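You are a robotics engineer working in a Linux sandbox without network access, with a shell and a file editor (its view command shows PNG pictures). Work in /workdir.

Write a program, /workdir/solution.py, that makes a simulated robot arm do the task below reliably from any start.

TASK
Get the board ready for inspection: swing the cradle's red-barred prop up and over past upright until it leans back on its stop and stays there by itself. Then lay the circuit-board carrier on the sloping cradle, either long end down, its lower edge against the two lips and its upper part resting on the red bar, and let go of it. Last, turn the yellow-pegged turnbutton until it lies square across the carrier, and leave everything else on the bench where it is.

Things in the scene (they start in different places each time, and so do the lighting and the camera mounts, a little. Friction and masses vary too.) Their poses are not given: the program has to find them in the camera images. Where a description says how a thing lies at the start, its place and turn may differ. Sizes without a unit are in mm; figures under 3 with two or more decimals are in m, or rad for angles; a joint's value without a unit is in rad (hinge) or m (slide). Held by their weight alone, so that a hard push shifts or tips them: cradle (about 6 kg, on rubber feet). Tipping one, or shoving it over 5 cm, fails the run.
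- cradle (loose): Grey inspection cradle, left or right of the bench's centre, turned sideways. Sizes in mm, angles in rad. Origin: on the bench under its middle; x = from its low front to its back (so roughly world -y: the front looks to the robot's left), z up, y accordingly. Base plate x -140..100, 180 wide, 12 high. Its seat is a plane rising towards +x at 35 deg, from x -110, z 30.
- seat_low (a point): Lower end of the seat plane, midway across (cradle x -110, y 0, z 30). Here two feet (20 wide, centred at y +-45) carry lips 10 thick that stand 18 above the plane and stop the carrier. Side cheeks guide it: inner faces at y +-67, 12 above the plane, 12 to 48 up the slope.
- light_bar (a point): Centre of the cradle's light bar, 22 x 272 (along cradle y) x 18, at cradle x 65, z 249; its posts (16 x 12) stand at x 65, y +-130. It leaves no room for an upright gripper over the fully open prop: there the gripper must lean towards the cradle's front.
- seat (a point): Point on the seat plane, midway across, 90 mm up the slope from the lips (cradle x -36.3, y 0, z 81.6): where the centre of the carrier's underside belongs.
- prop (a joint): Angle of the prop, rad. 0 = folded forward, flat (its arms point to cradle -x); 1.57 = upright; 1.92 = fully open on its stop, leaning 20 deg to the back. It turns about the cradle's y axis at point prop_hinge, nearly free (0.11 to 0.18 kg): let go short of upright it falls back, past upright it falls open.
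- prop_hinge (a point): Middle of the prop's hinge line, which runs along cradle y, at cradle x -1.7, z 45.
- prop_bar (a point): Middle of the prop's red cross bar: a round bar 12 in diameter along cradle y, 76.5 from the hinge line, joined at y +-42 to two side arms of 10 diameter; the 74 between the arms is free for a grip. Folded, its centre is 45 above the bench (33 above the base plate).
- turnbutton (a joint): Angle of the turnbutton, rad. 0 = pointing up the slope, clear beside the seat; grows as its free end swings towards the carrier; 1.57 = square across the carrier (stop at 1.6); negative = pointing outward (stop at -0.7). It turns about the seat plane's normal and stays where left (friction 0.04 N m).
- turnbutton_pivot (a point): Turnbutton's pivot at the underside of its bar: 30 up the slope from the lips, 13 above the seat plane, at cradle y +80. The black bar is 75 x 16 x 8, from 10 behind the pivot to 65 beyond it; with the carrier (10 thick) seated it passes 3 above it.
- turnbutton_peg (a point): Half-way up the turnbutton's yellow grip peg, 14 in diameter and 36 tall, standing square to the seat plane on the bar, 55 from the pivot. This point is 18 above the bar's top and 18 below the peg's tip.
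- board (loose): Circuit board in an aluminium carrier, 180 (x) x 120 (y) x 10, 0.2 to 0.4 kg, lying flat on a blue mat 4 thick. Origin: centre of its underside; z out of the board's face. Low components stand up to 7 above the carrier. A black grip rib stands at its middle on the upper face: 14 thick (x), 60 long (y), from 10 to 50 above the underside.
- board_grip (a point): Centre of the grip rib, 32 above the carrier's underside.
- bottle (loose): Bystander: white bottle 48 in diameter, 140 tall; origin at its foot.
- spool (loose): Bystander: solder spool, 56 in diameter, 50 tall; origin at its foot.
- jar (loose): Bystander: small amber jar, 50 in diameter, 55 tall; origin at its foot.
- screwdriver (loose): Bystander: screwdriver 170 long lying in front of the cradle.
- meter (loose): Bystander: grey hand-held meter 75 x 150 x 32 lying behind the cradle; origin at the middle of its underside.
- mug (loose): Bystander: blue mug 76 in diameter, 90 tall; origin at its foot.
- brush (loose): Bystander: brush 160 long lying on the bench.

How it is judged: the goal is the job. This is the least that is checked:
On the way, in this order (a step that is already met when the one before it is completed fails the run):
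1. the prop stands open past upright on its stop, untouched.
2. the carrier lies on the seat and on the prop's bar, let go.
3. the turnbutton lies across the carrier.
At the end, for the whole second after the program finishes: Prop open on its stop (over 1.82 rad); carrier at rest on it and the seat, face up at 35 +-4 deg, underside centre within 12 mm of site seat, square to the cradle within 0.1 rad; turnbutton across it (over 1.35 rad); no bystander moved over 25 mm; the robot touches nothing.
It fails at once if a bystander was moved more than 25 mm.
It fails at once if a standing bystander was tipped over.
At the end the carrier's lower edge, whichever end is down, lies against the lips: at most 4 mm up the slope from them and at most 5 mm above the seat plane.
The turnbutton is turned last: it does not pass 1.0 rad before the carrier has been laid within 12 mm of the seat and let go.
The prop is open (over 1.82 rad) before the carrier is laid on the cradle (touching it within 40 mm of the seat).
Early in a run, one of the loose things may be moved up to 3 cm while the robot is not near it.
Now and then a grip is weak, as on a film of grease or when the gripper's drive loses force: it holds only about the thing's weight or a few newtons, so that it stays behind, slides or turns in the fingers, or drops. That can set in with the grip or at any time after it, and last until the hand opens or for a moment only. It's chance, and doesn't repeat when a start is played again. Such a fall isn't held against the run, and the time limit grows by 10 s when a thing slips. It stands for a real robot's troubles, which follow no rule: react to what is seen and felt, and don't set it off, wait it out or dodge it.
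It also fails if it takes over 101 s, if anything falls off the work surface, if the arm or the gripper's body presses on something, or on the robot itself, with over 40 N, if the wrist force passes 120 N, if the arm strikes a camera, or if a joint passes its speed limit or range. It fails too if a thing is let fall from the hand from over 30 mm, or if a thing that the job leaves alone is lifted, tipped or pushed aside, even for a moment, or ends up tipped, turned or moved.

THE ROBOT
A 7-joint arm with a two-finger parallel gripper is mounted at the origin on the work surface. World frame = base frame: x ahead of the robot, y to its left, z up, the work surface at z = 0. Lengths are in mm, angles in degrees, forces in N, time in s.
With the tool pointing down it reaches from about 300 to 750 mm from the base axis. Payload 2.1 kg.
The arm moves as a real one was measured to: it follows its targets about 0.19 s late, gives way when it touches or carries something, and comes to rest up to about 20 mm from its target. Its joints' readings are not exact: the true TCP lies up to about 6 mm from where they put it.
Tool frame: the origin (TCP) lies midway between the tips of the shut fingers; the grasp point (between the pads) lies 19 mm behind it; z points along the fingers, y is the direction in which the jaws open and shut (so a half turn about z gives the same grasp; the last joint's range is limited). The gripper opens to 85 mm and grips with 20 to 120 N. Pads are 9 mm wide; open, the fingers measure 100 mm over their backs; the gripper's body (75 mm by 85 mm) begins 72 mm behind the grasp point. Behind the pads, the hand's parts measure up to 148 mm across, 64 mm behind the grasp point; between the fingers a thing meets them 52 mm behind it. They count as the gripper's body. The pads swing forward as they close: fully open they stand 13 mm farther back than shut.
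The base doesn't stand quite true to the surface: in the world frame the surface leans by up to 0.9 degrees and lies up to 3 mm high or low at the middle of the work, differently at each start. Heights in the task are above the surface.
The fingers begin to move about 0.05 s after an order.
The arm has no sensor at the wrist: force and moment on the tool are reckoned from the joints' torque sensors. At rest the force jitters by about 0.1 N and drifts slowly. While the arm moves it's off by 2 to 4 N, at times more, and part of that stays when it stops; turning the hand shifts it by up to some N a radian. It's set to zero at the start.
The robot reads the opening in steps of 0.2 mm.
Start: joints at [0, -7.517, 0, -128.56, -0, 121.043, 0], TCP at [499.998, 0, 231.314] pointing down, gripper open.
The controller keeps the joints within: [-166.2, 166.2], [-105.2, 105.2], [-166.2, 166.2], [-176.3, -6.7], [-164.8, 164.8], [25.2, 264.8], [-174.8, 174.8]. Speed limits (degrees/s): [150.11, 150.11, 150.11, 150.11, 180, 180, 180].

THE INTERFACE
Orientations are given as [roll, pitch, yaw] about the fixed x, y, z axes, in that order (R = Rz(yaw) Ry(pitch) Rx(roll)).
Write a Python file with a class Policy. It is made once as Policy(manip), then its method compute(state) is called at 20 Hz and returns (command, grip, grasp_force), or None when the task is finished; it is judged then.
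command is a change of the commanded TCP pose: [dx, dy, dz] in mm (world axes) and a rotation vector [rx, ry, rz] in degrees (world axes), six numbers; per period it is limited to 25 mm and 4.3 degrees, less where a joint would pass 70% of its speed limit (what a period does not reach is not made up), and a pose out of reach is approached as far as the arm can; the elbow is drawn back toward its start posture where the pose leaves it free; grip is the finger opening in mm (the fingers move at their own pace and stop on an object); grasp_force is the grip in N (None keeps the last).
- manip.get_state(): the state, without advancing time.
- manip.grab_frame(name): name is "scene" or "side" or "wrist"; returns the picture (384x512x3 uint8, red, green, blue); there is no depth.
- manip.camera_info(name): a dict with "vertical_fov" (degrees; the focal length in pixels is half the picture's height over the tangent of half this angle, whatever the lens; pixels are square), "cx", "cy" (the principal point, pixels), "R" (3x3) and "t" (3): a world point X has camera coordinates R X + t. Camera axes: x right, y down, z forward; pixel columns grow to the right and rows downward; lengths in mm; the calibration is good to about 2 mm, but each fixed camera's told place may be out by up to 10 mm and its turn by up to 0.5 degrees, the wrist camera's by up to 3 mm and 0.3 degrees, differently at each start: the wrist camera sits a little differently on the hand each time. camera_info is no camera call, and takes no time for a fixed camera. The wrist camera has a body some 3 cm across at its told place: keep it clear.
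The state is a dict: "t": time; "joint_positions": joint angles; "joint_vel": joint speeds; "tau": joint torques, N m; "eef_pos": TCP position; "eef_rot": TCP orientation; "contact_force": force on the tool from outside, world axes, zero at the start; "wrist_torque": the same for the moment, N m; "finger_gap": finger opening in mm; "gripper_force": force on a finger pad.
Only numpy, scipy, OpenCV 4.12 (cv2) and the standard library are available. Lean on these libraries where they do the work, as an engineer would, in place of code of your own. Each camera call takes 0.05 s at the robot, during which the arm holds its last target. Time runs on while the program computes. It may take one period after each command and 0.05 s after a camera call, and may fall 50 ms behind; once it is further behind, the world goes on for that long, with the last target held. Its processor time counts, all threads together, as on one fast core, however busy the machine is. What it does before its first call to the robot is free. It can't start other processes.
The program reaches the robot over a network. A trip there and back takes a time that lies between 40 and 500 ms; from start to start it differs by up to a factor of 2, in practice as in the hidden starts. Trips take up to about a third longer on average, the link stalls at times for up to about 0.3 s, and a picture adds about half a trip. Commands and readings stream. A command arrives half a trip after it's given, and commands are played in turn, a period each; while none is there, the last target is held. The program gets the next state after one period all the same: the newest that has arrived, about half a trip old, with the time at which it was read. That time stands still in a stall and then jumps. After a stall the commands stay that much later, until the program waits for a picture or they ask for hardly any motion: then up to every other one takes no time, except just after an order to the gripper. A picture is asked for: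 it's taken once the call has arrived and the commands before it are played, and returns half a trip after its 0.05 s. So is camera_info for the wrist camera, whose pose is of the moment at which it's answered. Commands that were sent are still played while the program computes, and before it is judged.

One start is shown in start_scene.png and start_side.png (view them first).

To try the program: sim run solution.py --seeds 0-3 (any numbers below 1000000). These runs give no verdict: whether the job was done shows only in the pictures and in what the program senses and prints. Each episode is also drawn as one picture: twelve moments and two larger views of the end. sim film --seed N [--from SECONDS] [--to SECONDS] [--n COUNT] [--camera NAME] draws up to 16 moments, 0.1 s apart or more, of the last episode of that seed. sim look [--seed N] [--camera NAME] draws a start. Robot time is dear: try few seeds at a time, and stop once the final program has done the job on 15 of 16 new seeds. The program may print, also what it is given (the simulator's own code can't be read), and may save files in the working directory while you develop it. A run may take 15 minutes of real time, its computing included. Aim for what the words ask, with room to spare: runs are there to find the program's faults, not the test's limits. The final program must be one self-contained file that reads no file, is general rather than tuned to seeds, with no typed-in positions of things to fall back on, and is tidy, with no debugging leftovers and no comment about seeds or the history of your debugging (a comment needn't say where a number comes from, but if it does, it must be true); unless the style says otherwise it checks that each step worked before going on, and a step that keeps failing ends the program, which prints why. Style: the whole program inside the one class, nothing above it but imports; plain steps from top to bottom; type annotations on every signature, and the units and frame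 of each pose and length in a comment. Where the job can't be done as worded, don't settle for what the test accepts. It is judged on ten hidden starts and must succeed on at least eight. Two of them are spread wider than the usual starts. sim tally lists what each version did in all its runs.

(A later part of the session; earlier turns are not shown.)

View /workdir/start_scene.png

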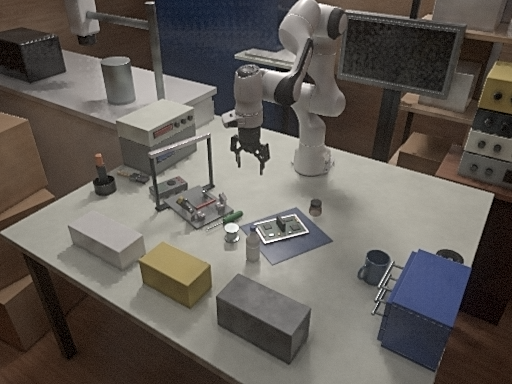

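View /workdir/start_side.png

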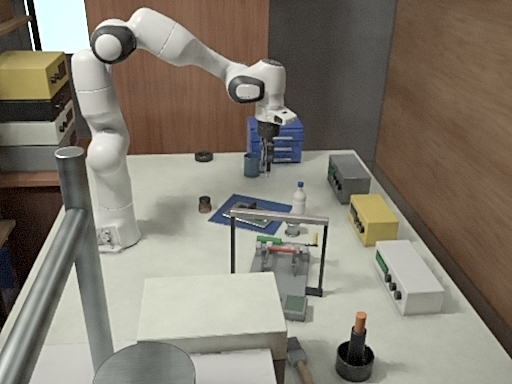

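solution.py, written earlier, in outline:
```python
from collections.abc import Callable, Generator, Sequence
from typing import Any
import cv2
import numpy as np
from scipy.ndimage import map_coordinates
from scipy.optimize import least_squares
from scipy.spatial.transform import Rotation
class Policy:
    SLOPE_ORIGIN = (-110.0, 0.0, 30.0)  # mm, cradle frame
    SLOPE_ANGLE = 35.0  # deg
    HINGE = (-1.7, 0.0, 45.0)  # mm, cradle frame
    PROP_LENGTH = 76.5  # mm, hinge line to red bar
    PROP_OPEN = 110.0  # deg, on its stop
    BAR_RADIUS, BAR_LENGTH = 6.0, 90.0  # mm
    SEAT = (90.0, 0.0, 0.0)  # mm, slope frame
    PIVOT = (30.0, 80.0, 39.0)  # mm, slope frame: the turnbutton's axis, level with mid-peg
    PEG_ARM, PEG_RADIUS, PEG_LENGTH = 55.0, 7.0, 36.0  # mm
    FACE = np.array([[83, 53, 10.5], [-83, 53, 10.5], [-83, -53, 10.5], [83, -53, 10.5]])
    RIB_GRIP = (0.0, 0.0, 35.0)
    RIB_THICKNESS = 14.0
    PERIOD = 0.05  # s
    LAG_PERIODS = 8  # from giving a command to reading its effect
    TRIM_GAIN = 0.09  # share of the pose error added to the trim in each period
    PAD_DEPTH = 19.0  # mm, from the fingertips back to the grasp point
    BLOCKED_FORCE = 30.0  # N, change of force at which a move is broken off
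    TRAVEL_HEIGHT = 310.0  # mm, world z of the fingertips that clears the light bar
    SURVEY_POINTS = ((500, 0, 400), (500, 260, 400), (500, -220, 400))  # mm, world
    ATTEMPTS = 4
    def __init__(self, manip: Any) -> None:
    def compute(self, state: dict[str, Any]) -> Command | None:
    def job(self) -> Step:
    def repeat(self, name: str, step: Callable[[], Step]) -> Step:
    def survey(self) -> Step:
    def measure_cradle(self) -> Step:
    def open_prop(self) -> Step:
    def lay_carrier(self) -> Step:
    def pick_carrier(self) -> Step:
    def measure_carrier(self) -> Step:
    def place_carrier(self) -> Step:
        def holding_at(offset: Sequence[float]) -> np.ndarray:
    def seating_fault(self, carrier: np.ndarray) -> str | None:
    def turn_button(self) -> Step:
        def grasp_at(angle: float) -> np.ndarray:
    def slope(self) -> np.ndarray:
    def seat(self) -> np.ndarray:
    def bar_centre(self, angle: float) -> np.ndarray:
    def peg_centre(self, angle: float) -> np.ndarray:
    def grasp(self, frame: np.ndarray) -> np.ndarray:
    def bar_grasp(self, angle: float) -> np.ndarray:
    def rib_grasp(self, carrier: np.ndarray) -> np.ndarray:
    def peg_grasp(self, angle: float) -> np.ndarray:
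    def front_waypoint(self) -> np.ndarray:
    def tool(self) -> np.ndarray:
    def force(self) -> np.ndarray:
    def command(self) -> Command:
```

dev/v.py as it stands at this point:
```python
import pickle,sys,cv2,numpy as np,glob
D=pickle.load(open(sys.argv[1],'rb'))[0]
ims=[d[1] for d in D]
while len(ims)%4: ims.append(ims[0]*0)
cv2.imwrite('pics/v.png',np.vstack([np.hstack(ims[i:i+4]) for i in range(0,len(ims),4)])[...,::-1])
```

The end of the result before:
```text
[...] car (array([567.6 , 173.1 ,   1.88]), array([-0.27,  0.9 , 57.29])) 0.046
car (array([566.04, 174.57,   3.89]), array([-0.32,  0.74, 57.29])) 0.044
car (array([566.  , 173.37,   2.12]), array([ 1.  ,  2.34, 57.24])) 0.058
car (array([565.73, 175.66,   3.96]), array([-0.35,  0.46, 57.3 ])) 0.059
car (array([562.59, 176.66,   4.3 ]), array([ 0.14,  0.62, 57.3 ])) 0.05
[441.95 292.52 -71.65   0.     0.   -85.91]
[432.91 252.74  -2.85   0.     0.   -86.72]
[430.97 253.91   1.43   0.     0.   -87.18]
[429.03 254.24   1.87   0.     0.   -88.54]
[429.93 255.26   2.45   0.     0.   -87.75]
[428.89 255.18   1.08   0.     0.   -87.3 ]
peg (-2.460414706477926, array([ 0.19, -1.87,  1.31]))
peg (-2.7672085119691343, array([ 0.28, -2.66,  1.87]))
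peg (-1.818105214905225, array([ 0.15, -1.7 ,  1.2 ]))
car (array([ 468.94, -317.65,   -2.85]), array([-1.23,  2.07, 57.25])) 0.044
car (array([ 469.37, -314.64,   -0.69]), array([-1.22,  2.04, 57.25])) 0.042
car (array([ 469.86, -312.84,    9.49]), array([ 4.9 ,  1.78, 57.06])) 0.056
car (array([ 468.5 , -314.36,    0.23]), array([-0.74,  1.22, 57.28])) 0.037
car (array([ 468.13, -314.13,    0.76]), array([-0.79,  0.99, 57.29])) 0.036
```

```bash
cd /workdir; cat > dev/wrap.py <<'E'


import pickle, os, time
np.set_printoptions(precision=1, suppress=True, linewidth=170)
Base = Policy
class Policy(Base):
    def __init__(s, m):
        s.L=[]; s.V=[]; s.E=[]; s.tag=''
        super().__init__(m)
        s.id='%d'%(abs(m.camera_info('scene')['t'][0])*1000)
    def ev(s,*a):
        s.E.append('%.1f '%s.state['t']+' '.join(str(np.round(x,2)) if isinstance(x,(float,np.ndarray)) else str(x) for x in a))
    def compute(s, st):
        try: r=super().compute(st)
        except Exception:
            import traceback; traceback.print_exc(); s.ev(traceback.format_exc()); r=None
        s.L.append((st,s.goal.copy(),s.trim.copy(),s.tag,s.opening))
        if r is None or len(s.L)%100==0:
            pickle.dump((s.V,s.L,s.E,s.cradle,s.lens),open('/workdir/data/run_%s.pkl'%s.id,'wb'))
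        if r is None: print('id',s.id)
        return r
    def look(s):
        v=yield from super().look(); s.V.append((0,np.clip(v[0],0,255).astype(np.uint8),v[1],s.state)); s.ev('look',len(s.V)-1,'q',np.round(s.state['joint_positions'])); return v
    def fit_outline(s,*a,**k):
        p,u=super().fit_outline(*a,**k); s.ev('   fit',len(a[0]),'sup %.2f'%u,s.difference(np.linalg.inv(a[1])@p,np.eye(4))); return p,u
    def seating_fault(s,c):
        s.ev('SEATED',s.difference(s.nearest_end(np.linalg.inv(s.seat())@c),np.eye(4))); return super().seating_fault(c)
    def find_peg(s,v):
        r=super().find_peg(v); s.ev('PEG',r[0],r[1]); return r
def _w(n):
    def f(s,*a,**k):
        old=s.tag; s.tag=n
        r=yield from getattr(Base,n)(s,*a,**k)
        s.tag=old
        e=s.difference(s.tool(),s.goal); R=s.goal[:3,:3]
        s.ev(n,'->',r,'err(tool)',R.T@e[:3],R.T@e[3:],'F(tool)',R.T@s.force(),'gap',s.state['finger_gap'],'gf',round(s.state['gripper_force']))
        return r
    setattr(Policy,n,f)
for n in 'approach press grip release settle back_off'.split(): _w(n)
E
cat > dev/go.sh <<'E'
cd /workdir; cat solution.py dev/wrap.py > dev/run.py; sim run dev/run.py --seeds $1 | tee /tmp/out.txt
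python3 - <<'P'
import re,shutil
t=open('/tmp/out.txt').read()
for b in re.split(r'(?m)^(?=seed \d+: )',t):
    m=re.match(r'seed (\d+):',b); i=re.search(r'id (\d+)',b)
    if m and i: shutil.move(f'data/run_{i[1]}.pkl',f'data/s{m[1]}.pkl')
P
E
cat > dev/ev.py <<'E'
import pickle,sys,cv2,numpy as np
V,L,E,c,K=pickle.load(open(f'data/s{sys.argv[1]}.pkl' if sys.argv[1].isdigit() else sys.argv[1],'rb'))
print('\n'.join(E))
ims=[d[1].copy() for d in V]
for i,m in enumerate(ims): cv2.putText(m,str(i),(5,20),0,.7,(0,255,255),2)
while len(ims)%4: ims.append(ims[0]*0)
cv2.imwrite('pics/v.png',np.vstack([np.hstack(ims[i:i+4]) for i in range(0,len(ims),4)])[...,::-1])
E
bash dev/go.sh 0; python3 dev/ev.py 0
```

View /workdir/pics/v.png

```text
seed 0: ran (57.02 s, 0.25 s of it while the program computed)
  peaks (forces smoothed over 0.04 s; joint_speed as a share of its limit): {'wrist_N': 11.8, 'joint_speed': 0.42}
  printed:
    Done at 55.6 s.
    id 259631
seed 0 drawn, picture: /workdir/pics/film_5_0.png
1 run
1.6 look 0 q [   0.  -11.    0. -108.   -0.   98.    0.]
3.5 look 1 q [ 15.   0.  12. -95.   0.  96.  26.]
7.0 look 2 q [  -4.    8.   -7. -131.  -19.  133.   25.]
7.0    fit 40 sup 0.91 [ 0.4 -1.6 -1.5  0.   0.   0.2]
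10.3 settle -> None err(tool) [-0.3 -0.  -1.4] [0. 0. 0.] F(tool) [2.9 0.2 2.1] gap 38.08 gf 0
10.3 approach -> True err(tool) [-0.3 -0.  -1.4] [0. 0. 0.] F(tool) [2.9 0.2 2.1] gap 38.08 gf 0
10.8 grip -> True err(tool) [-0.2 -0.3 -0.1] [ 0.   0.1 -0. ] F(tool) [ 0.2 -0.9 -1.1] gap 10.47 gf 21
15.0 release -> None err(tool) [-1.9  0.2  2.2] [0.5 0.2 0.2] F(tool) [ 2.2 -1.   4.5] gap 34.03 gf 0
15.9 back_off -> None err(tool) [ 7.6 -2.7 29.3] [0.1 1.2 0.4] F(tool) [ 1.4 -1.9  4.4] gap 34.03 gf 0
17.3 look 3 q [  -1.    7.    2. -124.  -36.  113.   41.]
17.3    fit 40 sup 0.99 [ 3.6  1.8  2.6  0.   0.  -0.6]
20.5 look 4 q [  19.    3.    7. -126.   -1.  129.  -32.]
20.5    fit 4 sup 0.93 [-8.3  3.3  4.   0.  -0.7  0.2]
20.5    fit 4 sup 0.80 [-6.8 -0.9  3.7  0.3 -0.7  0.2]
20.5    fit 4 sup 0.34 [-6.5 -0.2 -5.8 -2.9  0.3  4.5]
25.0 settle -> None err(tool) [-1.   0.2  1.1] [-0.2 -0.2  0.1] F(tool) [-6.2 -6.4  0.7] gap 48.08 gf 0
25.0 approach -> True err(tool) [-1.   0.2  1.1] [-0.2 -0.2  0.1] F(tool) [-6.2 -6.4  0.7] gap 48.08 gf 0
25.9 grip -> True err(tool) [-0.3  0.7  0.3] [-0.3 -0.1  0.1] F(tool) [-6.3 -6.3 -1.9] gap 11.19 gf 98
27.3 look 5 q [  26.   16.    1. -131.   -2.  148.  -31.]
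27.3    fit 4 sup 0.64 [0.4 1.3 5.8 3.4 3.5 0.5]
31.8 look 6 q [   5.    7.   -9. -125.  -35.  115.   39.]
31.8    fit 4 sup 0.57 [-0.6  1.4  6.5  4.6  1.4  0.3]
35.4 settle -> None err(tool) [ 4.7 -0.8  0.7] [-0.6 -0.7  0.2] F(tool) [ 2.3 -3.4  8.9] gap 11.19 gf 98
35.4 approach -> True err(tool) [ 4.7 -0.8  0.7] [-0.6 -0.7  0.2] F(tool) [ 2.3 -3.4  8.9] gap 11.19 gf 98
37.4 press -> True err(tool) [ -3.4   2.1 -19.7] [1.4 0.1 0.6] F(tool) [ 3.5 -1.9  4. ] gap 11.19 gf 98
39.0 press -> False err(tool) [ -0.8  19.9 -18.4] [1.5 0.9 0.7] F(tool) [ 5.2  2.4 -0.2] gap 11.19 gf 99
39.6 release -> None err(tool) [ -3.5  12.3 -11.4] [0.8 0.5 0.6] F(tool) [2.6 1.  1.6] gap 48.08 gf 1
40.9 back_off -> None err(tool) [ 3.5  2.  25.1] [0.9 1.6 1.8] F(tool) [ 2.  -1.1  4. ] gap 48.08 gf 0
41.6 look 7 q [   7.   13.   -5. -115.  -31.  107.   42.]
41.6    fit 4 sup 0.96 [-1.6  2.7  2.5  0.2 -0.2  0.2]
41.6    fit 4 sup 0.96 [ 0.8  1.   5.1 -0.5  0.7  0.1]
41.6 SEATED [-1.6  2.7  2.5  0.2 -0.2  0.2]
44.2 look 8 q [   1.   18.   -4. -108.  -32.  110.  -53.]
44.2    fit 40 sup 0.82 [-7.3 -0.4 -0.  -0.   0.  -0. ]
44.2 PEG -15.63 [ 0.3  6.  -4. ]
48.1 settle -> None err(tool) [-0.   0.9  4.5] [ 0.  -0.2 -0.3] F(tool) [-5.1 -7.2  4.7] gap 34.03 gf 0
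48.1 approach -> True err(tool) [-0.   0.9  4.5] [ 0.  -0.2 -0.3] F(tool) [-5.1 -7.2  4.7] gap 34.03 gf 0
48.6 grip -> True err(tool) [0.2 0.5 4.5] [-0.  -0.4 -0.4] F(tool) [-6.2 -8.8  4.3] gap 14.76 gf 19
53.3 settle -> None err(tool) [-0.7  4.   4.1] [0.1 0.3 0.6] F(tool) [4.3 3.  8.3] gap 14.04 gf 19
53.8 release -> None err(tool) [-1.4 -6.8 -1.8] [ 0.6 -0.2  0.6] F(tool) [0.9 2.8 7.6] gap 31.89 gf 2
54.9 back_off -> None err(tool) [  5.5 -15.5  30.2] [0.7 0.  1.2] F(tool) [ 1.9 -1.4  4.2] gap 31.89 gf 0
55.6 look 9 q [  15.   19.  -10. -112.  -29.  112.   44.]
55.6    fit 40 sup 0.71 [ 0.7 -1.9  0.  -0.   0.  -0. ]
55.6 PEG 93.12 [-1.7  0.8 -0.1]
```

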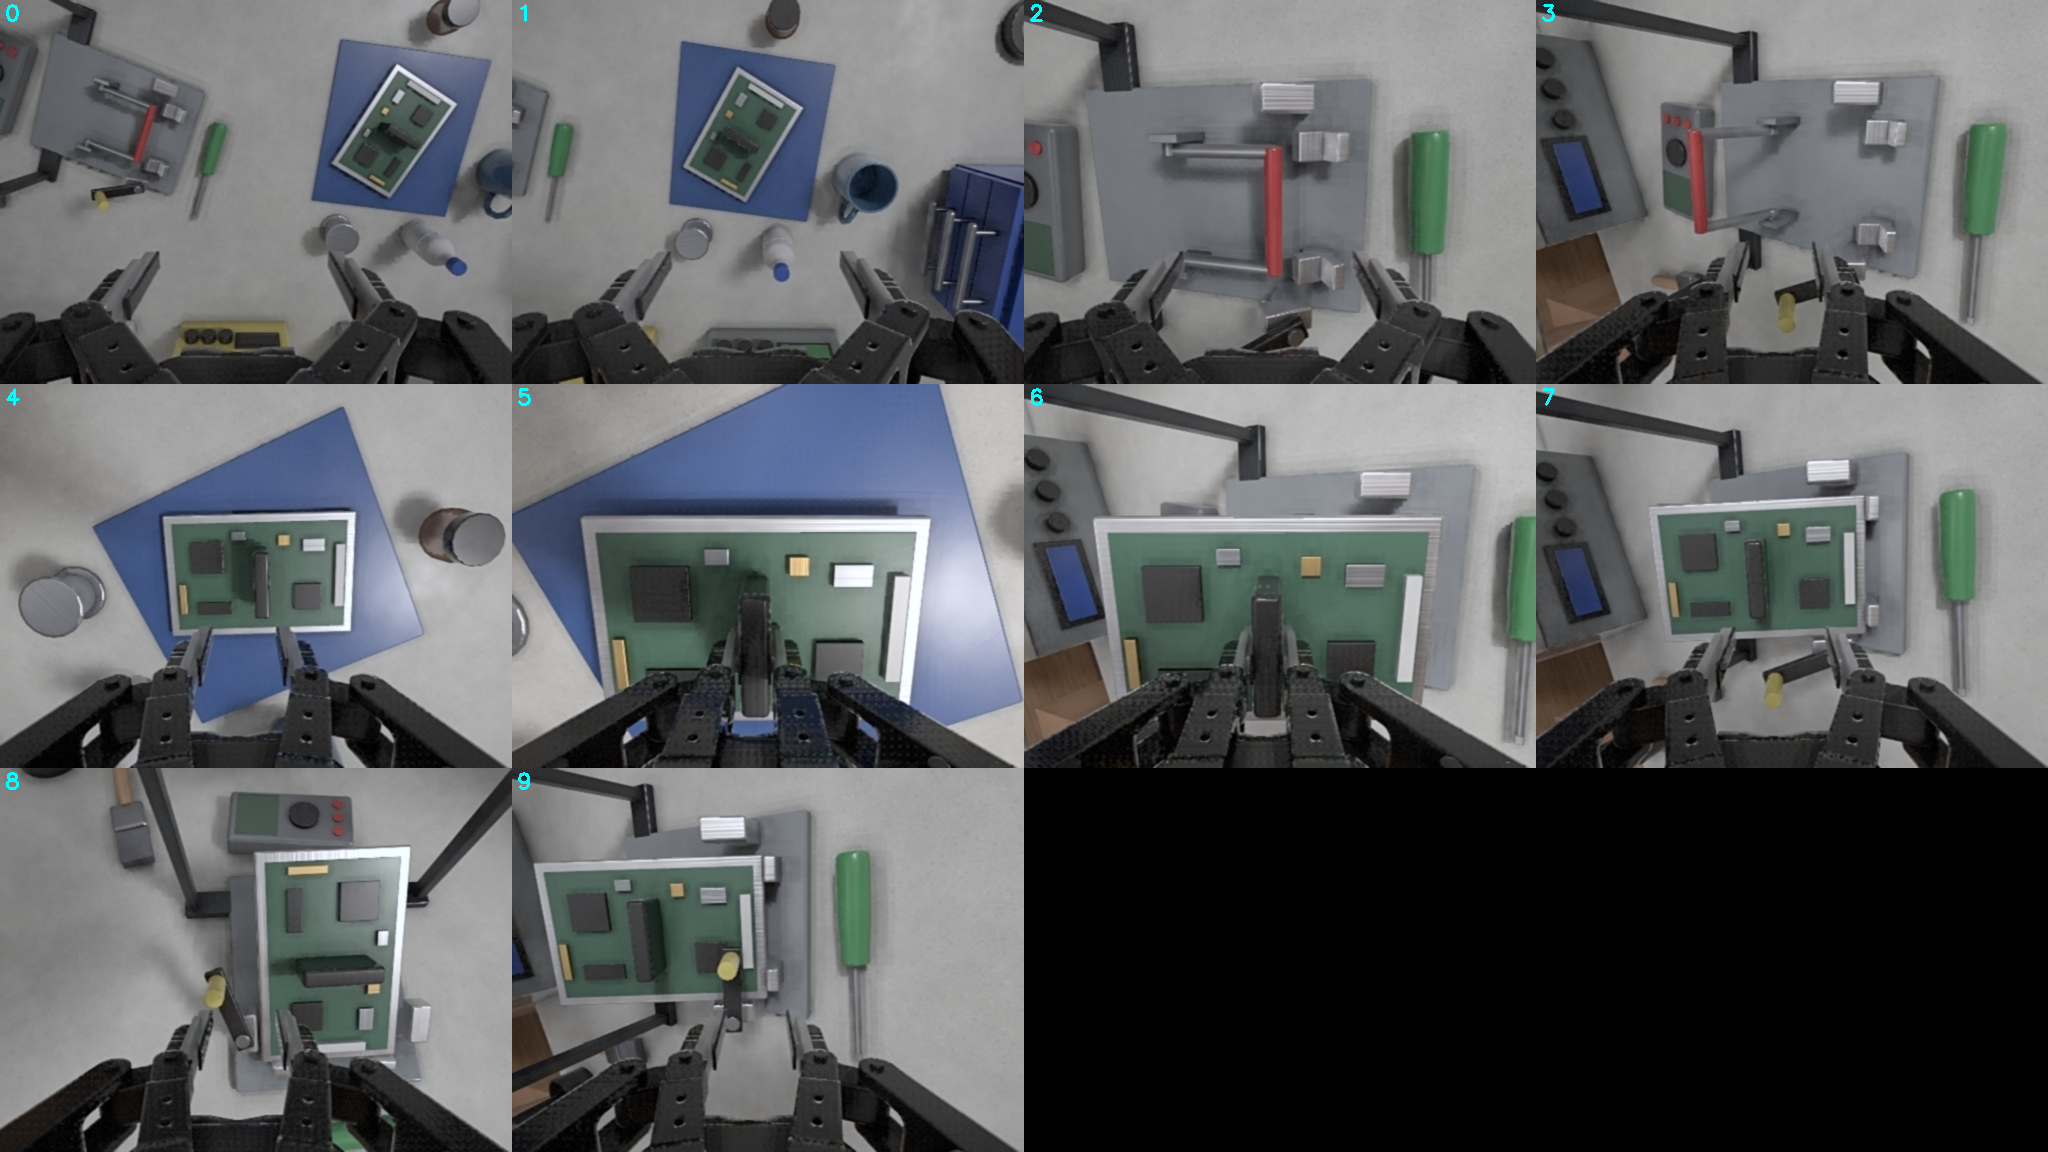

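```bash
cd /workdir; cat > dev/ts.py <<'E'
import pickle,sys,numpy as np
sys.path.insert(0,'.')
from solution import Policy as P
from scipy.spatial.transform import Rotation as Ro
np.set_printoptions(precision=1,suppress=True,linewidth=190,floatmode='fixed',sign=' ')
V,L,E,c,K=pickle.load(open(f'data/s{sys.argv[1]}.pkl','rb'))
a,b=float(sys.argv[2]),float(sys.argv[3]); n=int(sys.argv[4]) if len(sys.argv)>4 else 2
S=c@P.pose((-110,0,30),Ro.from_euler('y',-35,degrees=True)); R=S[:3,:3]
for st,g,tr,tag,op in L[::n]:
    if a<=st['t']<=b:
        T=P.pose(st['eef_pos'],Ro.from_euler('xyz',st['eef_rot'],degrees=True)); e=P.difference(T,g)
        print('%.2f'%st['t'],tag[:5].ljust(5),'pos',R.T@(T[:3,3]-S[:3,3]),'err',R.T@e[:3],R.T@e[3:],'trim',R.T@tr[:3],'F',R.T@st['contact_force'],'gap %.1f %.0f'%(st['finger_gap'],st['gripper_force']))
E
python3 dev/ts.py 0 31.5 40.2; echo; python3 dev/ts.py 0 45 54.5 4; echo;  python3 dev/ts.py 0 10.5 15.5 4
```

```text
31.82 appro pos [108.8  -1.5  83.2] err [-6.2 -1.5 -2.8] [-0.7  0.2 -0.2] trim [-2.5  0.6  1.2] F [-2.6  2.2 -6.9] gap 11.2 98
32.05 appro pos [108.7  -1.4  83.2] err [-6.3 -1.4 -2.8] [-0.7  0.2 -0.2] trim [-2.5  0.6  1.2] F [-2.6  2.2 -7.1] gap 11.2 98
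32.14 appro pos [108.7  -1.4  83.2] err [-6.3 -1.4 -2.8] [-0.7  0.2 -0.2] trim [-2.5  0.6  1.2] F [-2.6  2.3 -7.0] gap 11.2 98
32.24 appro pos [108.7  -1.4  83.2] err [-6.3 -1.4 -2.6] [-0.7  0.2 -0.2] trim [-2.0  0.7  1.1] F [-2.7  2.2 -7.1] gap 11.2 98
32.35 appro pos [108.5  -1.4  83.4] err [-6.2 -1.4 -1.3] [-0.6  0.2 -0.2] trim [-1.0  1.0  0.8] F [-2.9  1.6 -6.9] gap 11.2 98
32.45 appro pos [108.2  -1.4  83.6] err [-5.9 -1.4  1.2] [-0.4  0.3 -0.2] trim [-0.0  1.2  0.5] F [-3.3  2.3 -7.4] gap 11.2 98
32.55 appro pos [108.0  -1.4  83.7] err [-5.2 -1.3  4.4] [-0.1  0.4 -0.2] trim [ 1.0  1.5  0.2] F [-3.0  2.3 -7.5] gap 11.2 98
32.64 appro pos [108.2  -1.3  83.6] err [-4.0 -1.1  8.1] [ 0.3  0.4 -0.1] trim [ 2.1  1.7 -0.1] F [-2.2  2.3 -7.3] gap 11.2 98
32.75 appro pos [109.2  -0.9  83.2] err [-1.8 -0.7 12.1] [ 0.7  0.5 -0.1] trim [ 3.0  1.9 -0.3] F [-2.5  2.2 -6.4] gap 11.2 98
32.84 appro pos [110.4  -0.6  82.4] err [ 0.7 -0.3 16.0] [ 1.0  0.5 -0.1] trim [ 3.7  2.0 -0.5] F [-2.5  1.1 -6.7] gap 11.2 98
32.95 appro pos [111.8  -0.6  80.3] err [ 3.4 -0.3 19.0] [ 1.3  0.6 -0.2] trim [ 4.0  2.1 -0.6] F [-2.3  1.7 -7.3] gap 11.2 98
33.05 appro pos [112.5  -0.8  77.1] err [ 5.5 -0.5 20.8] [ 1.5  0.6 -0.2] trim [ 4.1  2.2 -0.6] F [-2.7  1.9 -6.1] gap 11.2 98
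33.14 appro pos [112.5  -1.5  72.9] err [ 6.9 -1.0 21.7] [ 1.6  0.6 -0.2] trim [ 4.0  2.4 -0.6] F [-4.1  2.8 -7.1] gap 11.2 98
33.25 appro pos [111.9  -2.7  67.0] err [ 7.6 -2.2 20.6] [ 1.4  0.5 -0.0] trim [ 3.7  2.8 -0.5] F [-3.3  2.8 -7.4] gap 11.2 98
33.34 appro pos [111.1  -4.1  61.5] err [ 7.9 -3.6 19.5] [ 1.3  0.5  0.1] trim [ 3.2  3.4 -0.4] F [-3.6  3.2 -7.2] gap 11.2 98
33.45 appro pos [110.0  -5.9  55.0] err [ 7.8 -5.3 16.8] [ 1.0  0.3  0.2] trim [ 2.7  4.4 -0.3] F [-3.6  2.0 -7.7] gap 11.2 98
33.55 appro pos [108.7  -6.4  49.6] err [ 7.4 -5.8 14.5] [ 0.7  0.1  0.3] trim [ 2.1  5.4 -0.1] F [-3.8  1.9 -8.6] gap 11.2 98
33.65 appro pos [107.4  -5.7  44.8] err [ 6.6 -5.0 11.9] [ 0.5 -0.1  0.4] trim [ 1.5  6.4  0.0] F [-3.9  2.3 -8.0] gap 11.2 98
33.73 appro pos [106.1  -4.5  41.1] err [ 5.7 -3.8  9.4] [ 0.3 -0.3  0.4] trim [ 1.0  7.2  0.2] F [-3.5  1.4 -7.4] gap 11.2 98
33.83 settl pos [104.5  -2.7  37.0] err [ 4.2 -2.0  5.4] [-0.1 -0.5  0.4] trim [ 0.7  7.4  0.2] F [-2.8  2.9 -7.3] gap 11.2 98
33.93 settl pos [103.0  -0.7  33.3] err [ 2.7 -0.1  1.8] [-0.3 -0.7  0.4] trim [ 0.7  7.4  0.2] F [-2.2  2.2 -8.3] gap 11.2 98
34.05 settl pos [ 101.4    1.5   30.0] err [ 1.1  2.2 -1.6] [-0.5 -0.9  0.4] trim [ 0.7  7.4  0.2] F [-3.4  2.4 -8.2] gap 11.2 98
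34.14 settl pos [ 100.3    2.9   28.2] err [-0.1  3.6 -3.3] [-0.7 -1.0  0.4] trim [ 0.7  7.4  0.2] F [-3.0  2.2 -7.7] gap 11.2 98
34.24 settl pos [ 99.3   4.0  27.4] err [-1.0  4.7 -4.1] [-0.7 -1.0  0.3] trim [ 0.8  7.0  0.6] F [-3.0  2.3 -7.8] gap 11.2 98
34.35 settl pos [ 98.8   4.1  27.1] err [-1.5  4.8 -4.5] [-0.8 -1.0  0.3] trim [ 1.1  6.1  1.4] F [-3.2  2.7 -8.0] gap 11.2 98
34.45 settl pos [ 98.8   4.1  27.1] err [-1.6  4.8 -4.4] [-0.8 -1.0  0.3] trim [ 1.4  5.2  2.2] F [-2.7  2.2 -8.2] gap 11.2 98
34.55 settl pos [ 98.7   4.1  27.1] err [-1.6  4.8 -4.4] [-0.8 -1.0  0.3] trim [ 1.7  4.4  3.0] F [-2.7  2.4 -7.9] gap 11.2 98
34.63 settl pos [ 98.7   4.1  27.1] err [-1.7  4.8 -4.4] [-0.8 -0.9  0.3] trim [ 2.0  3.5  3.8] F [-2.8  2.4 -7.7] gap 11.2 98
34.75 settl pos [ 98.6   4.0  27.1] err [-1.7  4.7 -4.4] [-0.8 -0.9  0.3] trim [ 2.3  2.7  4.6] F [-2.9  2.6 -7.5] gap 11.2 98
34.85 settl pos [ 98.6   4.0  27.1] err [-1.8  4.7 -4.4] [-0.8 -0.9  0.3] trim [ 2.6  1.8  5.4] F [-2.8  2.7 -7.7] gap 11.2 98
34.93 settl pos [ 98.5   3.9  27.1] err [-1.8  4.6 -4.4] [-0.8 -0.9  0.2] trim [ 2.9  1.0  6.2] F [-3.0  2.9 -7.7] gap 11.2 98
35.04 settl pos [ 98.5   3.9  27.2] err [-1.9  4.6 -4.3] [-0.8 -0.9  0.2] trim [ 3.3  0.2  7.0] F [-3.2  2.4 -7.5] gap 11.2 98
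35.14 settl pos [ 98.5   4.0  27.7] err [-1.9  4.7 -3.8] [-0.8 -0.8  0.1] trim [ 3.6 -0.7  7.7] F [-3.8  2.1 -8.4] gap 11.2 98
35.23 settl pos [ 98.6   4.1  28.5] err [-1.8  4.8 -3.1] [-0.8 -0.7  0.0] trim [ 3.9 -1.5  8.3] F [-3.2  1.3 -8.2] gap 11.2 98
35.34 settl pos [ 98.9   4.1  29.4] err [-1.4  4.8 -2.2] [-0.8 -0.6 -0.1] trim [ 4.2 -2.4  8.7] F [-3.0  1.5 -8.3] gap 11.2 98
35.44 press pos [ 99.6   3.9  30.5] err [-0.6  4.6 -0.2] [-0.7 -0.6 -0.1] trim [ 4.3 -2.8  8.8] F [-3.2  1.6 -9.1] gap 11.2 98
35.55 press pos [ 100.5    3.7   32.0] err [ 0.6  4.4  2.8] [-0.5 -0.5 -0.2] trim [ 4.3 -2.8  8.8] F [-2.5  2.1 -8.6] gap 11.2 98
35.65 press pos [ 101.0    3.5   33.4] err [ 1.4  4.2  5.7] [-0.4 -0.3 -0.3] trim [ 4.3 -2.8  8.8] F [-3.2  2.9 -8.8] gap 11.2 98
35.75 press pos [ 101.2    3.1   34.4] err [ 2.0  3.8  8.4] [-0.2 -0.1 -0.3] trim [ 4.3 -2.8  8.8] F [-2.7  2.3 -8.5] gap 11.2 98
35.84 press pos [ 101.2    2.4   34.8] err [  2.3   3.1  10.4] [-0.1  0.0 -0.3] trim [ 4.3 -2.8  8.8] F [-2.0  1.4 -8.3] gap 11.2 98
35.95 press pos [ 100.8    1.6   34.3] err [  2.2   2.3  11.4] [-0.0  0.1 -0.3] trim [ 4.3 -2.8  8.8] F [-2.2  1.8 -7.2] gap 11.2 98
36.04 press pos [ 100.3    1.0   33.2] err [  2.0   1.7  11.8] [-0.0  0.2 -0.3] trim [ 4.3 -2.8  8.8] F [-1.9  2.6 -6.8] gap 11.2 98
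36.15 press pos [ 100.0    0.2   31.7] err [  2.0   0.9  11.9] [-0.1  0.3 -0.3] trim [ 4.3 -2.8  8.8] F [-2.6  2.8 -6.8] gap 11.2 98
36.23 press pos [99.8 -0.3 30.6] err [  2.1   0.4  12.4] [-0.1  0.4 -0.3] trim [ 4.3 -2.8  8.8] F [-3.8  3.5 -7.0] gap 11.2 98
36.34 press pos [99.6 -0.8 29.3] err [ 2.2 -0.1 12.6] [-0.1  0.4 -0.4] trim [ 4.3 -2.8  8.8] F [-3.5  2.6 -7.7] gap 11.2 98
36.43 press pos [99.4 -1.2 28.2] err [ 2.3 -0.5 13.2] [-0.1  0.5 -0.4] trim [ 4.3 -2.8  8.8] F [-3.3  2.0 -8.0] gap 11.2 98
36.55 press pos [99.1 -1.7 27.0] err [ 2.4 -1.1 13.5] [-0.1  0.6 -0.4] trim [ 4.3 -2.8  8.8] F [-3.4  2.5 -7.2] gap 11.2 98
36.65 press pos [98.8 -2.2 25.9] err [ 2.4 -1.5 14.0] [-0.2  0.7 -0.5] trim [ 4.3 -2.8  8.8] F [-3.2  1.4 -7.7] gap 11.2 98
36.74 press pos [98.6 -2.7 24.9] err [ 2.5 -2.0 14.5] [-0.2  0.8 -0.5] trim [ 4.3 -2.8  8.8] F [-3.4  1.5 -8.1] gap 11.2 98
36.85 press pos [98.3 -3.2 23.7] err [ 2.5 -2.5 14.9] [-0.2  0.9 -0.5] trim [ 4.3 -2.8  8.8] F [-2.8  2.4 -6.6] gap 11.2 98
36.93 press pos [98.1 -3.6 22.8] err [ 2.6 -2.9 15.6] [-0.2  0.9 -0.5] trim [ 4.3 -2.8  8.8] F [-4.0  2.7 -7.0] gap 11.2 98
37.04 press pos [97.6 -3.5 22.1] err [ 2.5 -2.8 16.5] [-0.1  1.1 -0.6] trim [ 4.3 -2.8  8.8] F [-3.5  2.9 -6.7] gap 11.2 98
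37.13 press pos [97.2 -3.3 21.9] err [ 2.4 -2.6 17.8] [-0.1  1.1 -0.6] trim [ 4.3 -2.8  8.8] F [-2.8  2.8 -5.8] gap 11.2 98
37.24 press pos [96.7 -3.1 21.5] err [ 2.2 -2.4 19.0] [ 0.0  1.2 -0.6] trim [ 4.3 -2.8  8.8] F [-1.9  2.9 -5.6] gap 11.2 98
37.35 press pos [96.2 -2.7 21.1] err [ 1.9 -2.0 20.1] [ 0.1  1.4 -0.6] trim [ 4.3 -2.8  8.8] F [-1.7  2.9 -5.0] gap 11.2 98
37.43 press pos [95.7 -2.4 20.8] err [ 3.0 -1.7 19.9] [ 0.2  1.4 -0.7] trim [ 4.3 -2.8  8.8] F [-1.6  3.4 -4.0] gap 11.2 98
37.54 press pos [95.1 -2.0 20.5] err [ 4.1 -1.3 19.6] [ 0.3  1.5 -0.7] trim [ 4.3 -2.8  8.8] F [-1.6  3.3 -3.3] gap 11.2 98
37.65 press pos [94.8 -1.8 20.4] err [ 5.4 -1.1 19.4] [ 0.3  1.5 -0.7] trim [ 4.3 -2.8  8.8] F [-1.1  2.9 -2.3] gap 11.2 98
37.74 press pos [94.5 -1.6 20.3] err [ 6.7 -0.9 19.3] [ 0.4  1.6 -0.8] trim [ 4.3 -2.8  8.8] F [-0.5  2.4 -1.7] gap 11.2 99
37.85 press pos [94.2 -1.3 20.2] err [ 7.9 -0.6 19.2] [ 0.4  1.6 -0.8] trim [ 4.3 -2.8  8.8] F [-0.8  2.5 -1.1] gap 11.2 99
37.95 press pos [93.8 -1.1 20.1] err [ 9.2 -0.4 19.1] [ 0.4  1.6 -0.9] trim [ 4.3 -2.8  8.8] F [-1.4  2.2 -0.5] gap 11.2 99
38.04 press pos [93.5 -0.9 20.0] err [10.5 -0.2 19.1] [ 0.5  1.7 -0.9] trim [ 4.3 -2.8  8.8] F [-1.2  2.0 -0.3] gap 11.2 99
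38.14 press pos [93.0 -0.7 20.0] err [ 11.5   0.0  19.0] [ 0.5  1.7 -1.0] trim [ 4.3 -2.8  8.8] F [-0.8  2.9 -1.3] gap 11.2 99
38.24 press pos [92.0 -0.5 19.9] err [ 12.2   0.2  18.9] [ 0.6  1.7 -1.0] trim [ 4.3 -2.8  8.8] F [-0.1  4.3 -0.9] gap 11.2 99
38.35 press pos [90.6 -0.4 19.9] err [ 12.4   0.3  18.9] [ 0.7  1.7 -1.0] trim [ 4.3 -2.8  8.8] F [-1.3  4.4 -0.1] gap 11.2 99
38.44 press pos [89.6 -0.3 19.8] err [ 13.0   0.4  18.9] [ 0.8  1.7 -1.0] trim [ 4.3 -2.8  8.8] F [ 0.7  4.3  0.0] gap 11.2 99
38.55 press pos [89.5 -0.2 19.8] err [ 14.5   0.4  18.9] [ 0.8  1.6 -0.9] trim [ 4.3 -2.8  8.8] F [ 0.6  4.2 -0.1] gap 11.2 99
38.65 press pos [89.5 -0.2 19.8] err [ 16.0   0.4  18.9] [ 0.8  1.6 -0.9] trim [ 4.3 -2.8  8.8] F [ 0.8  4.3 -0.3] gap 11.2 99
38.75 press pos [89.3 -0.2 19.8] err [ 17.5   0.5  18.9] [ 0.8  1.5 -0.9] trim [ 4.3 -2.8  8.8] F [ 1.4  4.8 -0.3] gap 11.2 99
38.85 press pos [89.1 -0.1 19.8] err [ 18.9   0.6  18.8] [ 0.9  1.5 -0.8] trim [ 4.3 -2.8  8.8] F [ 2.4  5.0 -0.7] gap 11.2 99
38.95 relea pos [88.9 -0.1 19.8] err [ 19.5   0.6  18.8] [ 0.9  1.4 -0.8] trim [ 4.3 -2.8  8.8] F [ 2.4  5.2 -0.1] gap 11.2 99
39.04 relea pos [ 88.7   0.0  19.8] err [ 19.3   0.7  18.8] [ 1.0  1.4 -0.7] trim [ 4.3 -2.8  8.8] F [ 2.9  4.8 -0.3] gap 11.2 99
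39.15 relea pos [ 88.4   0.3  19.8] err [ 19.0   0.9  18.8] [ 1.0  1.3 -0.7] trim [ 4.3 -2.8  8.8] F [ 3.3  3.9  0.6] gap 11.2 99
39.23 relea pos [ 88.1   0.4  19.8] err [ 18.7   1.1  18.8] [ 1.0  1.3 -0.6] trim [ 4.3 -2.8  8.8] F [ 2.0  4.4 -2.3] gap 13.8 13
39.35 relea pos [84.9 -1.7 16.3] err [15.5 -1.1 15.4] [ 0.7  1.1 -0.7] trim [ 4.3 -2.8  8.8] F [-2.3  1.6 -4.6] gap 30.9 0
39.44 relea pos [82.2 -3.1 13.3] err [12.7 -2.4 12.3] [ 0.5  0.8 -0.7] trim [ 4.3 -2.8  8.8] F [ 4.6  3.1  0.5] gap 44.5 3
39.54 relea pos [81.5 -3.3 12.9] err [12.0 -2.6 12.0] [ 0.5  0.7 -0.7] trim [ 4.3 -2.8  8.8] F [ 1.7  2.7 -1.9] gap 48.1 1
39.64 back_ pos [81.5 -3.3 12.9] err [12.0 -2.6 11.4] [ 0.5  0.7 -0.7] trim [ 4.3 -2.8  8.8] F [ 1.1  2.5 -1.8] gap 48.1 1
39.74 back_ pos [81.5 -3.3 12.9] err [12.1 -3.0  7.2] [ 0.5  0.7 -0.7] trim [ 4.3 -2.8  8.8] F [ 1.3  2.4 -1.8] gap 48.1 1
39.84 back_ pos [81.5 -3.3 12.9] err [12.3 -3.6 -0.5] [ 0.5  0.7 -0.7] trim [ 4.3 -2.8  8.8] F [ 1.2  2.3 -1.8] gap 48.1 1
39.94 back_ pos [81.5 -3.3 12.9] err [ 12.6  -4.4 -10.9] [ 0.5  0.7 -0.7] trim [ 4.3 -2.8  8.8] F [ 1.1  2.3 -1.8] gap 48.1 1
40.04 back_ pos [81.4 -3.3 13.0] err [ 12.8  -5.4 -23.3] [ 0.5  0.7 -0.7] trim [ 4.3 -2.8  8.8] F [ 0.7  2.4 -2.7] gap 48.1 1
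40.15 back_ pos [80.4 -3.2 13.7] err [ 12.2  -6.4 -36.3] [ 0.6  0.7 -0.6] trim [ 4.3 -2.8  8.8] F [-1.0  2.0 -5.4] gap 48.1 0

45.12 appro pos [ 78.3  82.5  85.6] err [  2.3 -10.3   8.1] [-1.0  1.6 -2.3] trim [ 3.6  0.1  8.8] F [ 6.5 -6.5 -6.0] gap 34.0 0
45.33 appro pos [ 79.1  84.2  86.8] err [ 3.1 -8.7 15.1] [-0.8  1.6 -2.1] trim [ 2.7  3.4  8.8] F [ 6.0 -7.4 -5.3] gap 34.0 0
45.52 appro pos [ 80.0  86.0  85.8] err [ 4.0 -6.9 22.9] [-0.6  1.4 -1.5] trim [ 1.3  6.2  8.8] F [ 6.2 -7.1 -5.2] gap 34.0 0
45.73 appro pos [ 78.8  88.7  79.7] err [ 2.8 -4.1 27.0] [-0.3  0.9 -0.8] trim [ 0.7  7.1  8.8] F [ 7.0 -7.4 -3.5] gap 34.0 0
45.92 appro pos [ 77.2  90.7  72.3] err [ 1.2 -2.2 29.5] [-0.2  0.5 -0.3] trim [ 0.1  8.2  8.8] F [ 5.1 -7.4 -3.9] gap 34.0 0
46.12 appro pos [ 76.5  93.4  63.8] err [  0.5   0.5  29.3] [-0.0  0.2 -0.1] trim [-0.1  8.4  8.8] F [ 7.2 -7.5 -4.6] gap 34.0 0
46.32 appro pos [ 76.3  95.9  54.4] err [  0.3   3.0  24.8] [ 0.0 -0.0 -0.0] trim [-0.3  7.6  8.8] F [ 6.8 -7.4 -4.7] gap 34.0 0
46.52 settl pos [ 75.8  97.8  45.6] err [-0.2  4.9 16.6] [ 0.0 -0.2  0.1] trim [-0.3  6.9  8.8] F [ 6.7 -7.7 -5.4] gap 34.0 0
46.73 settl pos [ 75.5  98.8  40.0] err [-0.5  6.0 11.0] [ 0.0 -0.3  0.1] trim [-0.3  6.9  8.8] F [ 6.4 -7.1 -5.2] gap 34.0 0
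46.92 settl pos [ 75.6  99.1  38.9] err [-0.4  6.2  9.9] [ 0.0 -0.4  0.1] trim [-0.2  5.8  7.0] F [ 6.6 -6.6 -4.3] gap 34.0 0
47.12 settl pos [ 75.7  99.4  39.4] err [-0.3  6.5 10.4] [ 0.1 -0.5  0.1] trim [-0.1  3.5  3.4] F [ 6.1 -6.7 -4.4] gap 34.0 0
47.33 settl pos [ 75.8  99.4  38.5] err [-0.2  6.5  9.5] [ 0.2 -0.5  0.1] trim [-0.0  1.1 -0.3] F [ 6.7 -7.7 -3.5] gap 34.0 0
47.52 settl pos [ 75.9  97.9  34.2] err [-0.2  5.0  5.2] [ 0.2 -0.4  0.2] trim [ 0.1 -0.9 -2.8] F [ 5.7 -6.6 -5.5] gap 34.0 0
47.73 settl pos [ 75.9  96.0  29.6] err [-0.1  3.2  0.6] [ 0.1 -0.3  0.3] trim [ 0.1 -2.3 -3.7] F [ 7.3 -7.8 -4.8] gap 34.0 0
47.92 settl pos [ 75.9  94.5  26.1] err [-0.1  1.6 -2.9] [ 0.0 -0.3  0.3] trim [ 0.1 -3.1 -3.1] F [ 6.1 -6.2 -4.4] gap 34.0 0
48.12 grip  pos [ 75.9  93.6  24.3] err [-0.1  0.7 -4.7] [ 0.0 -0.2  0.3] trim [ 0.2 -3.3 -2.4] F [ 6.7 -6.9 -4.9] gap 34.0 0
48.33 grip  pos [ 75.8  93.4  24.1] err [-0.2  0.6 -4.9] [ 0.0 -0.3  0.4] trim [ 0.2 -3.3 -2.4] F [ 7.3 -7.1 -5.0] gap 34.0 0
48.52 grip  pos [ 75.7  93.4  24.5] err [-0.3  0.5 -4.5] [ 0.1 -0.3  0.4] trim [ 0.2 -3.3 -2.4] F [ 7.6 -7.6 -4.4] gap 14.8 19
48.71       pos [ 75.8  93.3  24.5] err [-0.5  1.1 -4.5] [ 0.1 -0.4  0.4] trim [ 0.2 -3.3 -2.4] F [ 7.6 -7.4 -4.1] gap 14.8 19
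48.92       pos [ 75.8  93.2  24.5] err [-1.1  3.9 -4.5] [ 0.1 -0.4  0.4] trim [ 0.2 -3.3 -2.4] F [ 7.1 -7.4 -4.0] gap 14.8 19
49.12       pos [ 75.8  93.0  24.5] err [-1.9  8.7 -4.5] [ 0.1 -0.5  3.9] trim [ 0.2 -3.3 -2.4] F [ 7.3 -7.1 -3.5] gap 14.8 19
49.32       pos [ 76.0  92.5  24.4] err [-2.0 14.8 -4.6] [ 0.1 -0.5 10.9] trim [ 0.2 -3.3 -2.4] F [ 7.2 -6.4 -3.6] gap 14.8 18
49.52       pos [ 76.6  90.7  24.4] err [-0.8 21.0 -4.6] [ 0.2 -0.4 17.4] trim [ 0.2 -3.3 -2.4] F [ 6.2 -6.5 -4.6] gap 14.8 18
49.72       pos [ 78.0  85.5  24.4] err [ 2.7 24.5 -4.6] [ 0.2 -0.5 20.9] trim [ 0.2 -3.3 -2.4] F [ 5.6 -5.5 -4.1] gap 14.8 18
49.92       pos [ 79.0  77.8  24.3] err [ 7.5 25.7 -4.7] [ 0.2 -0.6 22.5] trim [ 0.2 -3.3 -2.4] F [ 6.1 -4.6 -4.1] gap 14.8 18
50.11       pos [ 78.9  69.8  24.3] err [12.8 26.0 -4.7] [ 0.1 -0.6 24.4] trim [ 0.2 -3.3 -2.4] F [ 5.7 -3.7 -4.7] gap 14.8 18
50.32       pos [ 77.0  60.1  24.2] err [17.7 23.5 -4.8] [ 0.1 -0.6 24.2] trim [ 0.2 -3.3 -2.4] F [ 4.3 -3.4 -4.9] gap 14.8 18
50.52       pos [ 73.4  50.9  24.2] err [21.7 19.8 -4.8] [ 0.0 -0.8 23.8] trim [ 0.2 -3.3 -2.4] F [ 3.3 -3.3 -5.6] gap 14.5 18
50.73       pos [ 67.7  42.1  24.2] err [23.9 15.0 -4.8] [-0.0 -0.9 22.1] trim [ 0.2 -3.3 -2.4] F [ 4.4 -2.7 -6.0] gap 14.5 18
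50.91       pos [ 61.6  35.4  24.1] err [25.1 10.6 -4.9] [-0.1 -1.0 20.9] trim [ 0.2 -3.3 -2.4] F [ 4.0 -2.5 -4.7] gap 14.5 18
51.12       pos [ 53.2  29.4  24.3] err [22.9  5.9 -4.7] [ 0.2 -1.1 17.4] trim [ 0.2 -3.3 -2.4] F [ 3.1 -1.3 -6.3] gap 14.5 19
51.32       pos [ 46.2  26.1  24.5] err [20.4  2.9 -4.5] [ 0.5 -1.0 14.3] trim [ 0.2 -3.3 -2.4] F [ 0.6  2.0 -8.2] gap 14.5 19
51.52       pos [ 39.9  24.1  24.5] err [16.6  1.0 -4.5] [ 0.8 -0.9  9.8] trim [ 0.2 -3.3 -2.4] F [ 0.3  2.6 -6.5] gap 14.5 19
51.72 settl pos [ 35.2  23.1  24.5] err [12.2  0.1 -4.5] [ 1.0 -0.9  5.3] trim [ 0.2 -3.3 -2.4] F [ 1.3  3.0 -8.6] gap 14.5 19
51.92 settl pos [ 32.6  22.8  24.5] err [ 9.6 -0.3 -4.5] [ 1.2 -0.9  2.4] trim [ 0.2 -3.3 -2.4] F [ 0.6  2.6 -8.3] gap 14.5 19
52.12 settl pos [ 32.1  22.7  24.5] err [ 9.0 -0.3 -4.5] [ 1.2 -0.9  1.5] trim [-1.5 -3.3 -1.6] F [ 0.0  2.4 -9.0] gap 14.5 19
52.33 settl pos [ 31.9  22.7  24.5] err [ 8.8 -0.4 -4.5] [ 1.2 -0.9  1.4] trim [-4.7 -3.1  0.0] F [-0.1  3.4 -9.7] gap 14.5 19
52.52 settl pos [ 31.1  22.6  24.6] err [ 8.1 -0.5 -4.4] [ 1.2 -0.9  1.2] trim [-7.7 -3.0  1.6] F [  0.8   4.7 -10.0] gap 14.5 19
52.72 settl pos [ 30.1  22.6  24.7] err [ 7.0 -0.5 -4.3] [ 1.2 -0.8  0.7] trim [-10.4  -2.8   3.2] F [  1.1   4.6 -10.3] gap 14.3 19
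52.92 settl pos [ 28.6  22.5  24.8] err [ 5.6 -0.5 -4.2] [ 0.9 -0.4  0.1] trim [-12.6  -2.6   4.8] F [ 3.2  4.2 -8.9] gap 14.3 19
53.12 settl pos [ 27.6  22.5  24.8] err [ 4.5 -0.6 -4.2] [ 0.7 -0.0 -0.3] trim [-14.3  -2.4   6.3] F [ 4.0  3.0 -7.8] gap 14.0 19
53.33 relea pos [ 26.1  22.3  24.9] err [ 3.1 -0.7 -4.1] [ 0.2  0.2 -0.6] trim [-15.1  -2.3   7.0] F [ 3.8  3.9 -8.3] gap 14.0 19
53.52 relea pos [ 25.7  22.3  25.0] err [ 2.6 -0.7 -4.0] [-0.2 -0.0 -0.8] trim [-15.1  -2.3   7.0] F [ 4.6  3.0 -8.8] gap 14.0 20
53.72 relea pos [ 15.9  21.5  30.9] err [-7.1 -1.6  1.9] [-0.2  0.6 -0.5] trim [-15.1  -2.3   7.0] F [  4.7   5.0 -11.3] gap 31.9 3
53.92 back_ pos [ 16.3  21.6  30.8] err [-6.8 -1.4 -3.2] [-0.2  0.6 -0.5] trim [-15.1  -2.3   7.0] F [ 3.4  1.7 -7.4] gap 31.9 2
54.11 back_ pos [ 16.3  21.6  30.8] err [ -6.8  -1.4 -21.5] [-0.2  0.6 -0.5] trim [-15.1  -2.3   7.0] F [ 3.2  1.6 -7.5] gap 31.9 2
54.33 back_ pos [ 16.3  21.7  31.8] err [ -6.8  -1.4 -45.4] [-0.3  0.5 -0.5] trim [-15.1  -2.3   7.0] F [ 2.3  1.0 -9.0] gap 31.9 1

10.55 grip  pos [ 24.1  -2.8 -23.6] err [ 0.4 -0.3  0.4] [ 0.0  0.0 -0.0] trim [ 0.2  1.1 -3.2] F [-1.2  2.4 -1.6] gap 29.5 0
10.76 grip  pos [ 23.5  -2.7 -23.7] err [-0.2 -0.2  0.2] [ 0.1  0.0 -0.0] trim [ 0.2  1.1 -3.2] F [-0.1  0.3  1.0] gap 10.5 21
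10.96       pos [ 23.5  -2.7 -23.7] err [-0.7 -0.2 -0.5] [ 0.1  0.1 -0.0] trim [ 0.2  1.1 -3.2] F [-0.5  0.2  1.2] gap 10.5 21
11.15       pos [ 23.5  -2.7 -23.7] err [-3.2 -0.2 -3.5] [ 0.1  0.5 -0.0] trim [ 0.2  1.1 -3.2] F [-0.7  0.2  1.1] gap 10.5 21
11.36       pos [ 23.5  -2.7 -23.7] err [-7.6 -0.2 -8.3] [ 0.1  1.1 -0.0] trim [ 0.2  1.1 -3.2] F [-0.7 -0.2  1.2] gap 10.5 21
11.55       pos [ 23.6  -2.6 -23.6] err [-14.1  -0.1 -14.1] [ 0.1  1.9 -0.0] trim [ 0.2  1.1 -3.2] F [-1.8 -1.4  1.0] gap 10.5 21
11.75       pos [ 23.8  -2.5 -23.5] err [-22.6  -0.1 -20.0] [ 0.2  2.7 -0.0] trim [ 0.2  1.1 -3.2] F [-3.2 -0.1 -2.2] gap 10.5 21
11.95       pos [ 26.4  -2.5 -20.5] err [-30.9  -0.1 -22.4] [ 0.4  3.4 -0.0] trim [ 0.2  1.1 -3.2] F [-5.9  2.4 -4.3] gap 10.5 20
12.16       pos [ 32.6  -2.5 -13.8] err [-37.3  -0.1 -19.7] [ 0.5  3.8  0.0] trim [ 0.2  1.1 -3.2] F [-6.5  1.1 -3.4] gap 10.5 20
12.36       pos [41.7 -2.3 -5.8] err [-41.8  -0.1 -13.7] [ 0.6  4.2  0.1] trim [ 0.2  1.1 -3.2] F [-6.5 -0.1 -1.2] gap 10.5 20
12.56       pos [52.5 -2.2  1.3] err [-45.0  -0.1  -6.2] [ 0.8  4.5  0.1] trim [ 0.2  1.1 -3.2] F [-7.6 -0.3  0.0] gap 10.5 20
12.75       pos [63.6 -2.0  6.6] err [-47.3  -0.1   1.8] [ 1.0  4.6  0.2] trim [ 0.2  1.1 -3.2] F [-7.2 -1.1  2.8] gap 10.5 20
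12.96       pos [76.3 -1.8 10.5] err [-46.8   0.0  10.3] [ 1.1  4.6  0.2] trim [ 0.2  1.1 -3.2] F [-6.0 -1.0  4.5] gap 10.5 20
13.14       pos [88.8 -1.5 12.0] err [-44.7   0.2  17.6] [ 1.3  4.5  0.2] trim [ 0.2  1.1 -3.2] F [-5.2 -1.7  4.1] gap 10.5 20
13.34       pos [105.4  -1.3   9.1] err [-36.3   0.3  21.0] [ 1.2  4.0  0.0] trim [ 0.2  1.1 -3.2] F [-2.4 -5.0  7.5] gap 10.5 21
13.55       pos [123.5  -1.1   1.7] err [-24.3   0.5  19.3] [ 1.0  3.1 -0.1] trim [ 0.2  1.1 -3.2] F [-1.5 -3.1  4.6] gap 10.5 21
13.76       pos [136.7  -1.0  -7.1] err [-15.0   0.5  15.0] [ 0.8  2.5 -0.2] trim [ 0.2  1.1 -3.2] F [-3.1 -0.1 -0.2] gap 10.5 21
13.95       pos [143.4  -1.0 -13.2] err [-10.2   0.4  11.4] [ 0.8  1.9 -0.3] trim [ 0.2  1.1 -3.2] F [-1.7 -2.0  0.0] gap 10.5 21
14.16       pos [147.4  -1.0 -17.4] err [-6.5  0.4  7.6] [ 0.7  1.3 -0.2] trim [ 0.2  1.1 -3.2] F [-2.8  0.9 -0.7] gap 10.5 22
14.35       pos [149.2  -1.1 -19.4] err [-4.7  0.3  5.6] [ 0.7  1.0 -0.2] trim [ 0.2  1.1 -3.2] F [-2.1  1.9 -0.4] gap 10.5 22
14.55 relea pos [149.3  -1.1 -19.5] err [-4.6  0.3  5.5] [ 0.7  1.0 -0.2] trim [ 0.2  1.1 -3.2] F [-2.1  1.7 -0.5] gap 10.5 22
14.74 relea pos [150.1  -1.1 -20.3] err [-3.8  0.3  4.7] [ 0.7  0.9 -0.2] trim [ 0.2  1.1 -3.2] F [-1.5  2.5 -3.9] gap 17.6 0
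14.96 relea pos [153.7  -2.9 -26.4] err [-0.2 -1.5 -1.4] [ 0.2  0.5 -0.2] trim [ 0.2  1.1 -3.2] F [-1.8  2.5 -4.2] gap 34.0 0
15.15 back_ pos [153.7  -3.3 -27.3] err [-0.6 -1.9 -7.2] [ 0.1  0.5 -0.2] trim [ 0.2  1.1 -3.2] F [-0.9  1.8 -4.3] gap 34.0 0
15.36 back_ pos [153.0  -3.2 -26.9] err [ -2.8  -1.7 -24.0] [ 0.2  0.5 -0.1] trim [ 0.2  1.1 -3.2] F [-0.7  2.5 -4.5] gap 34.0 0
```

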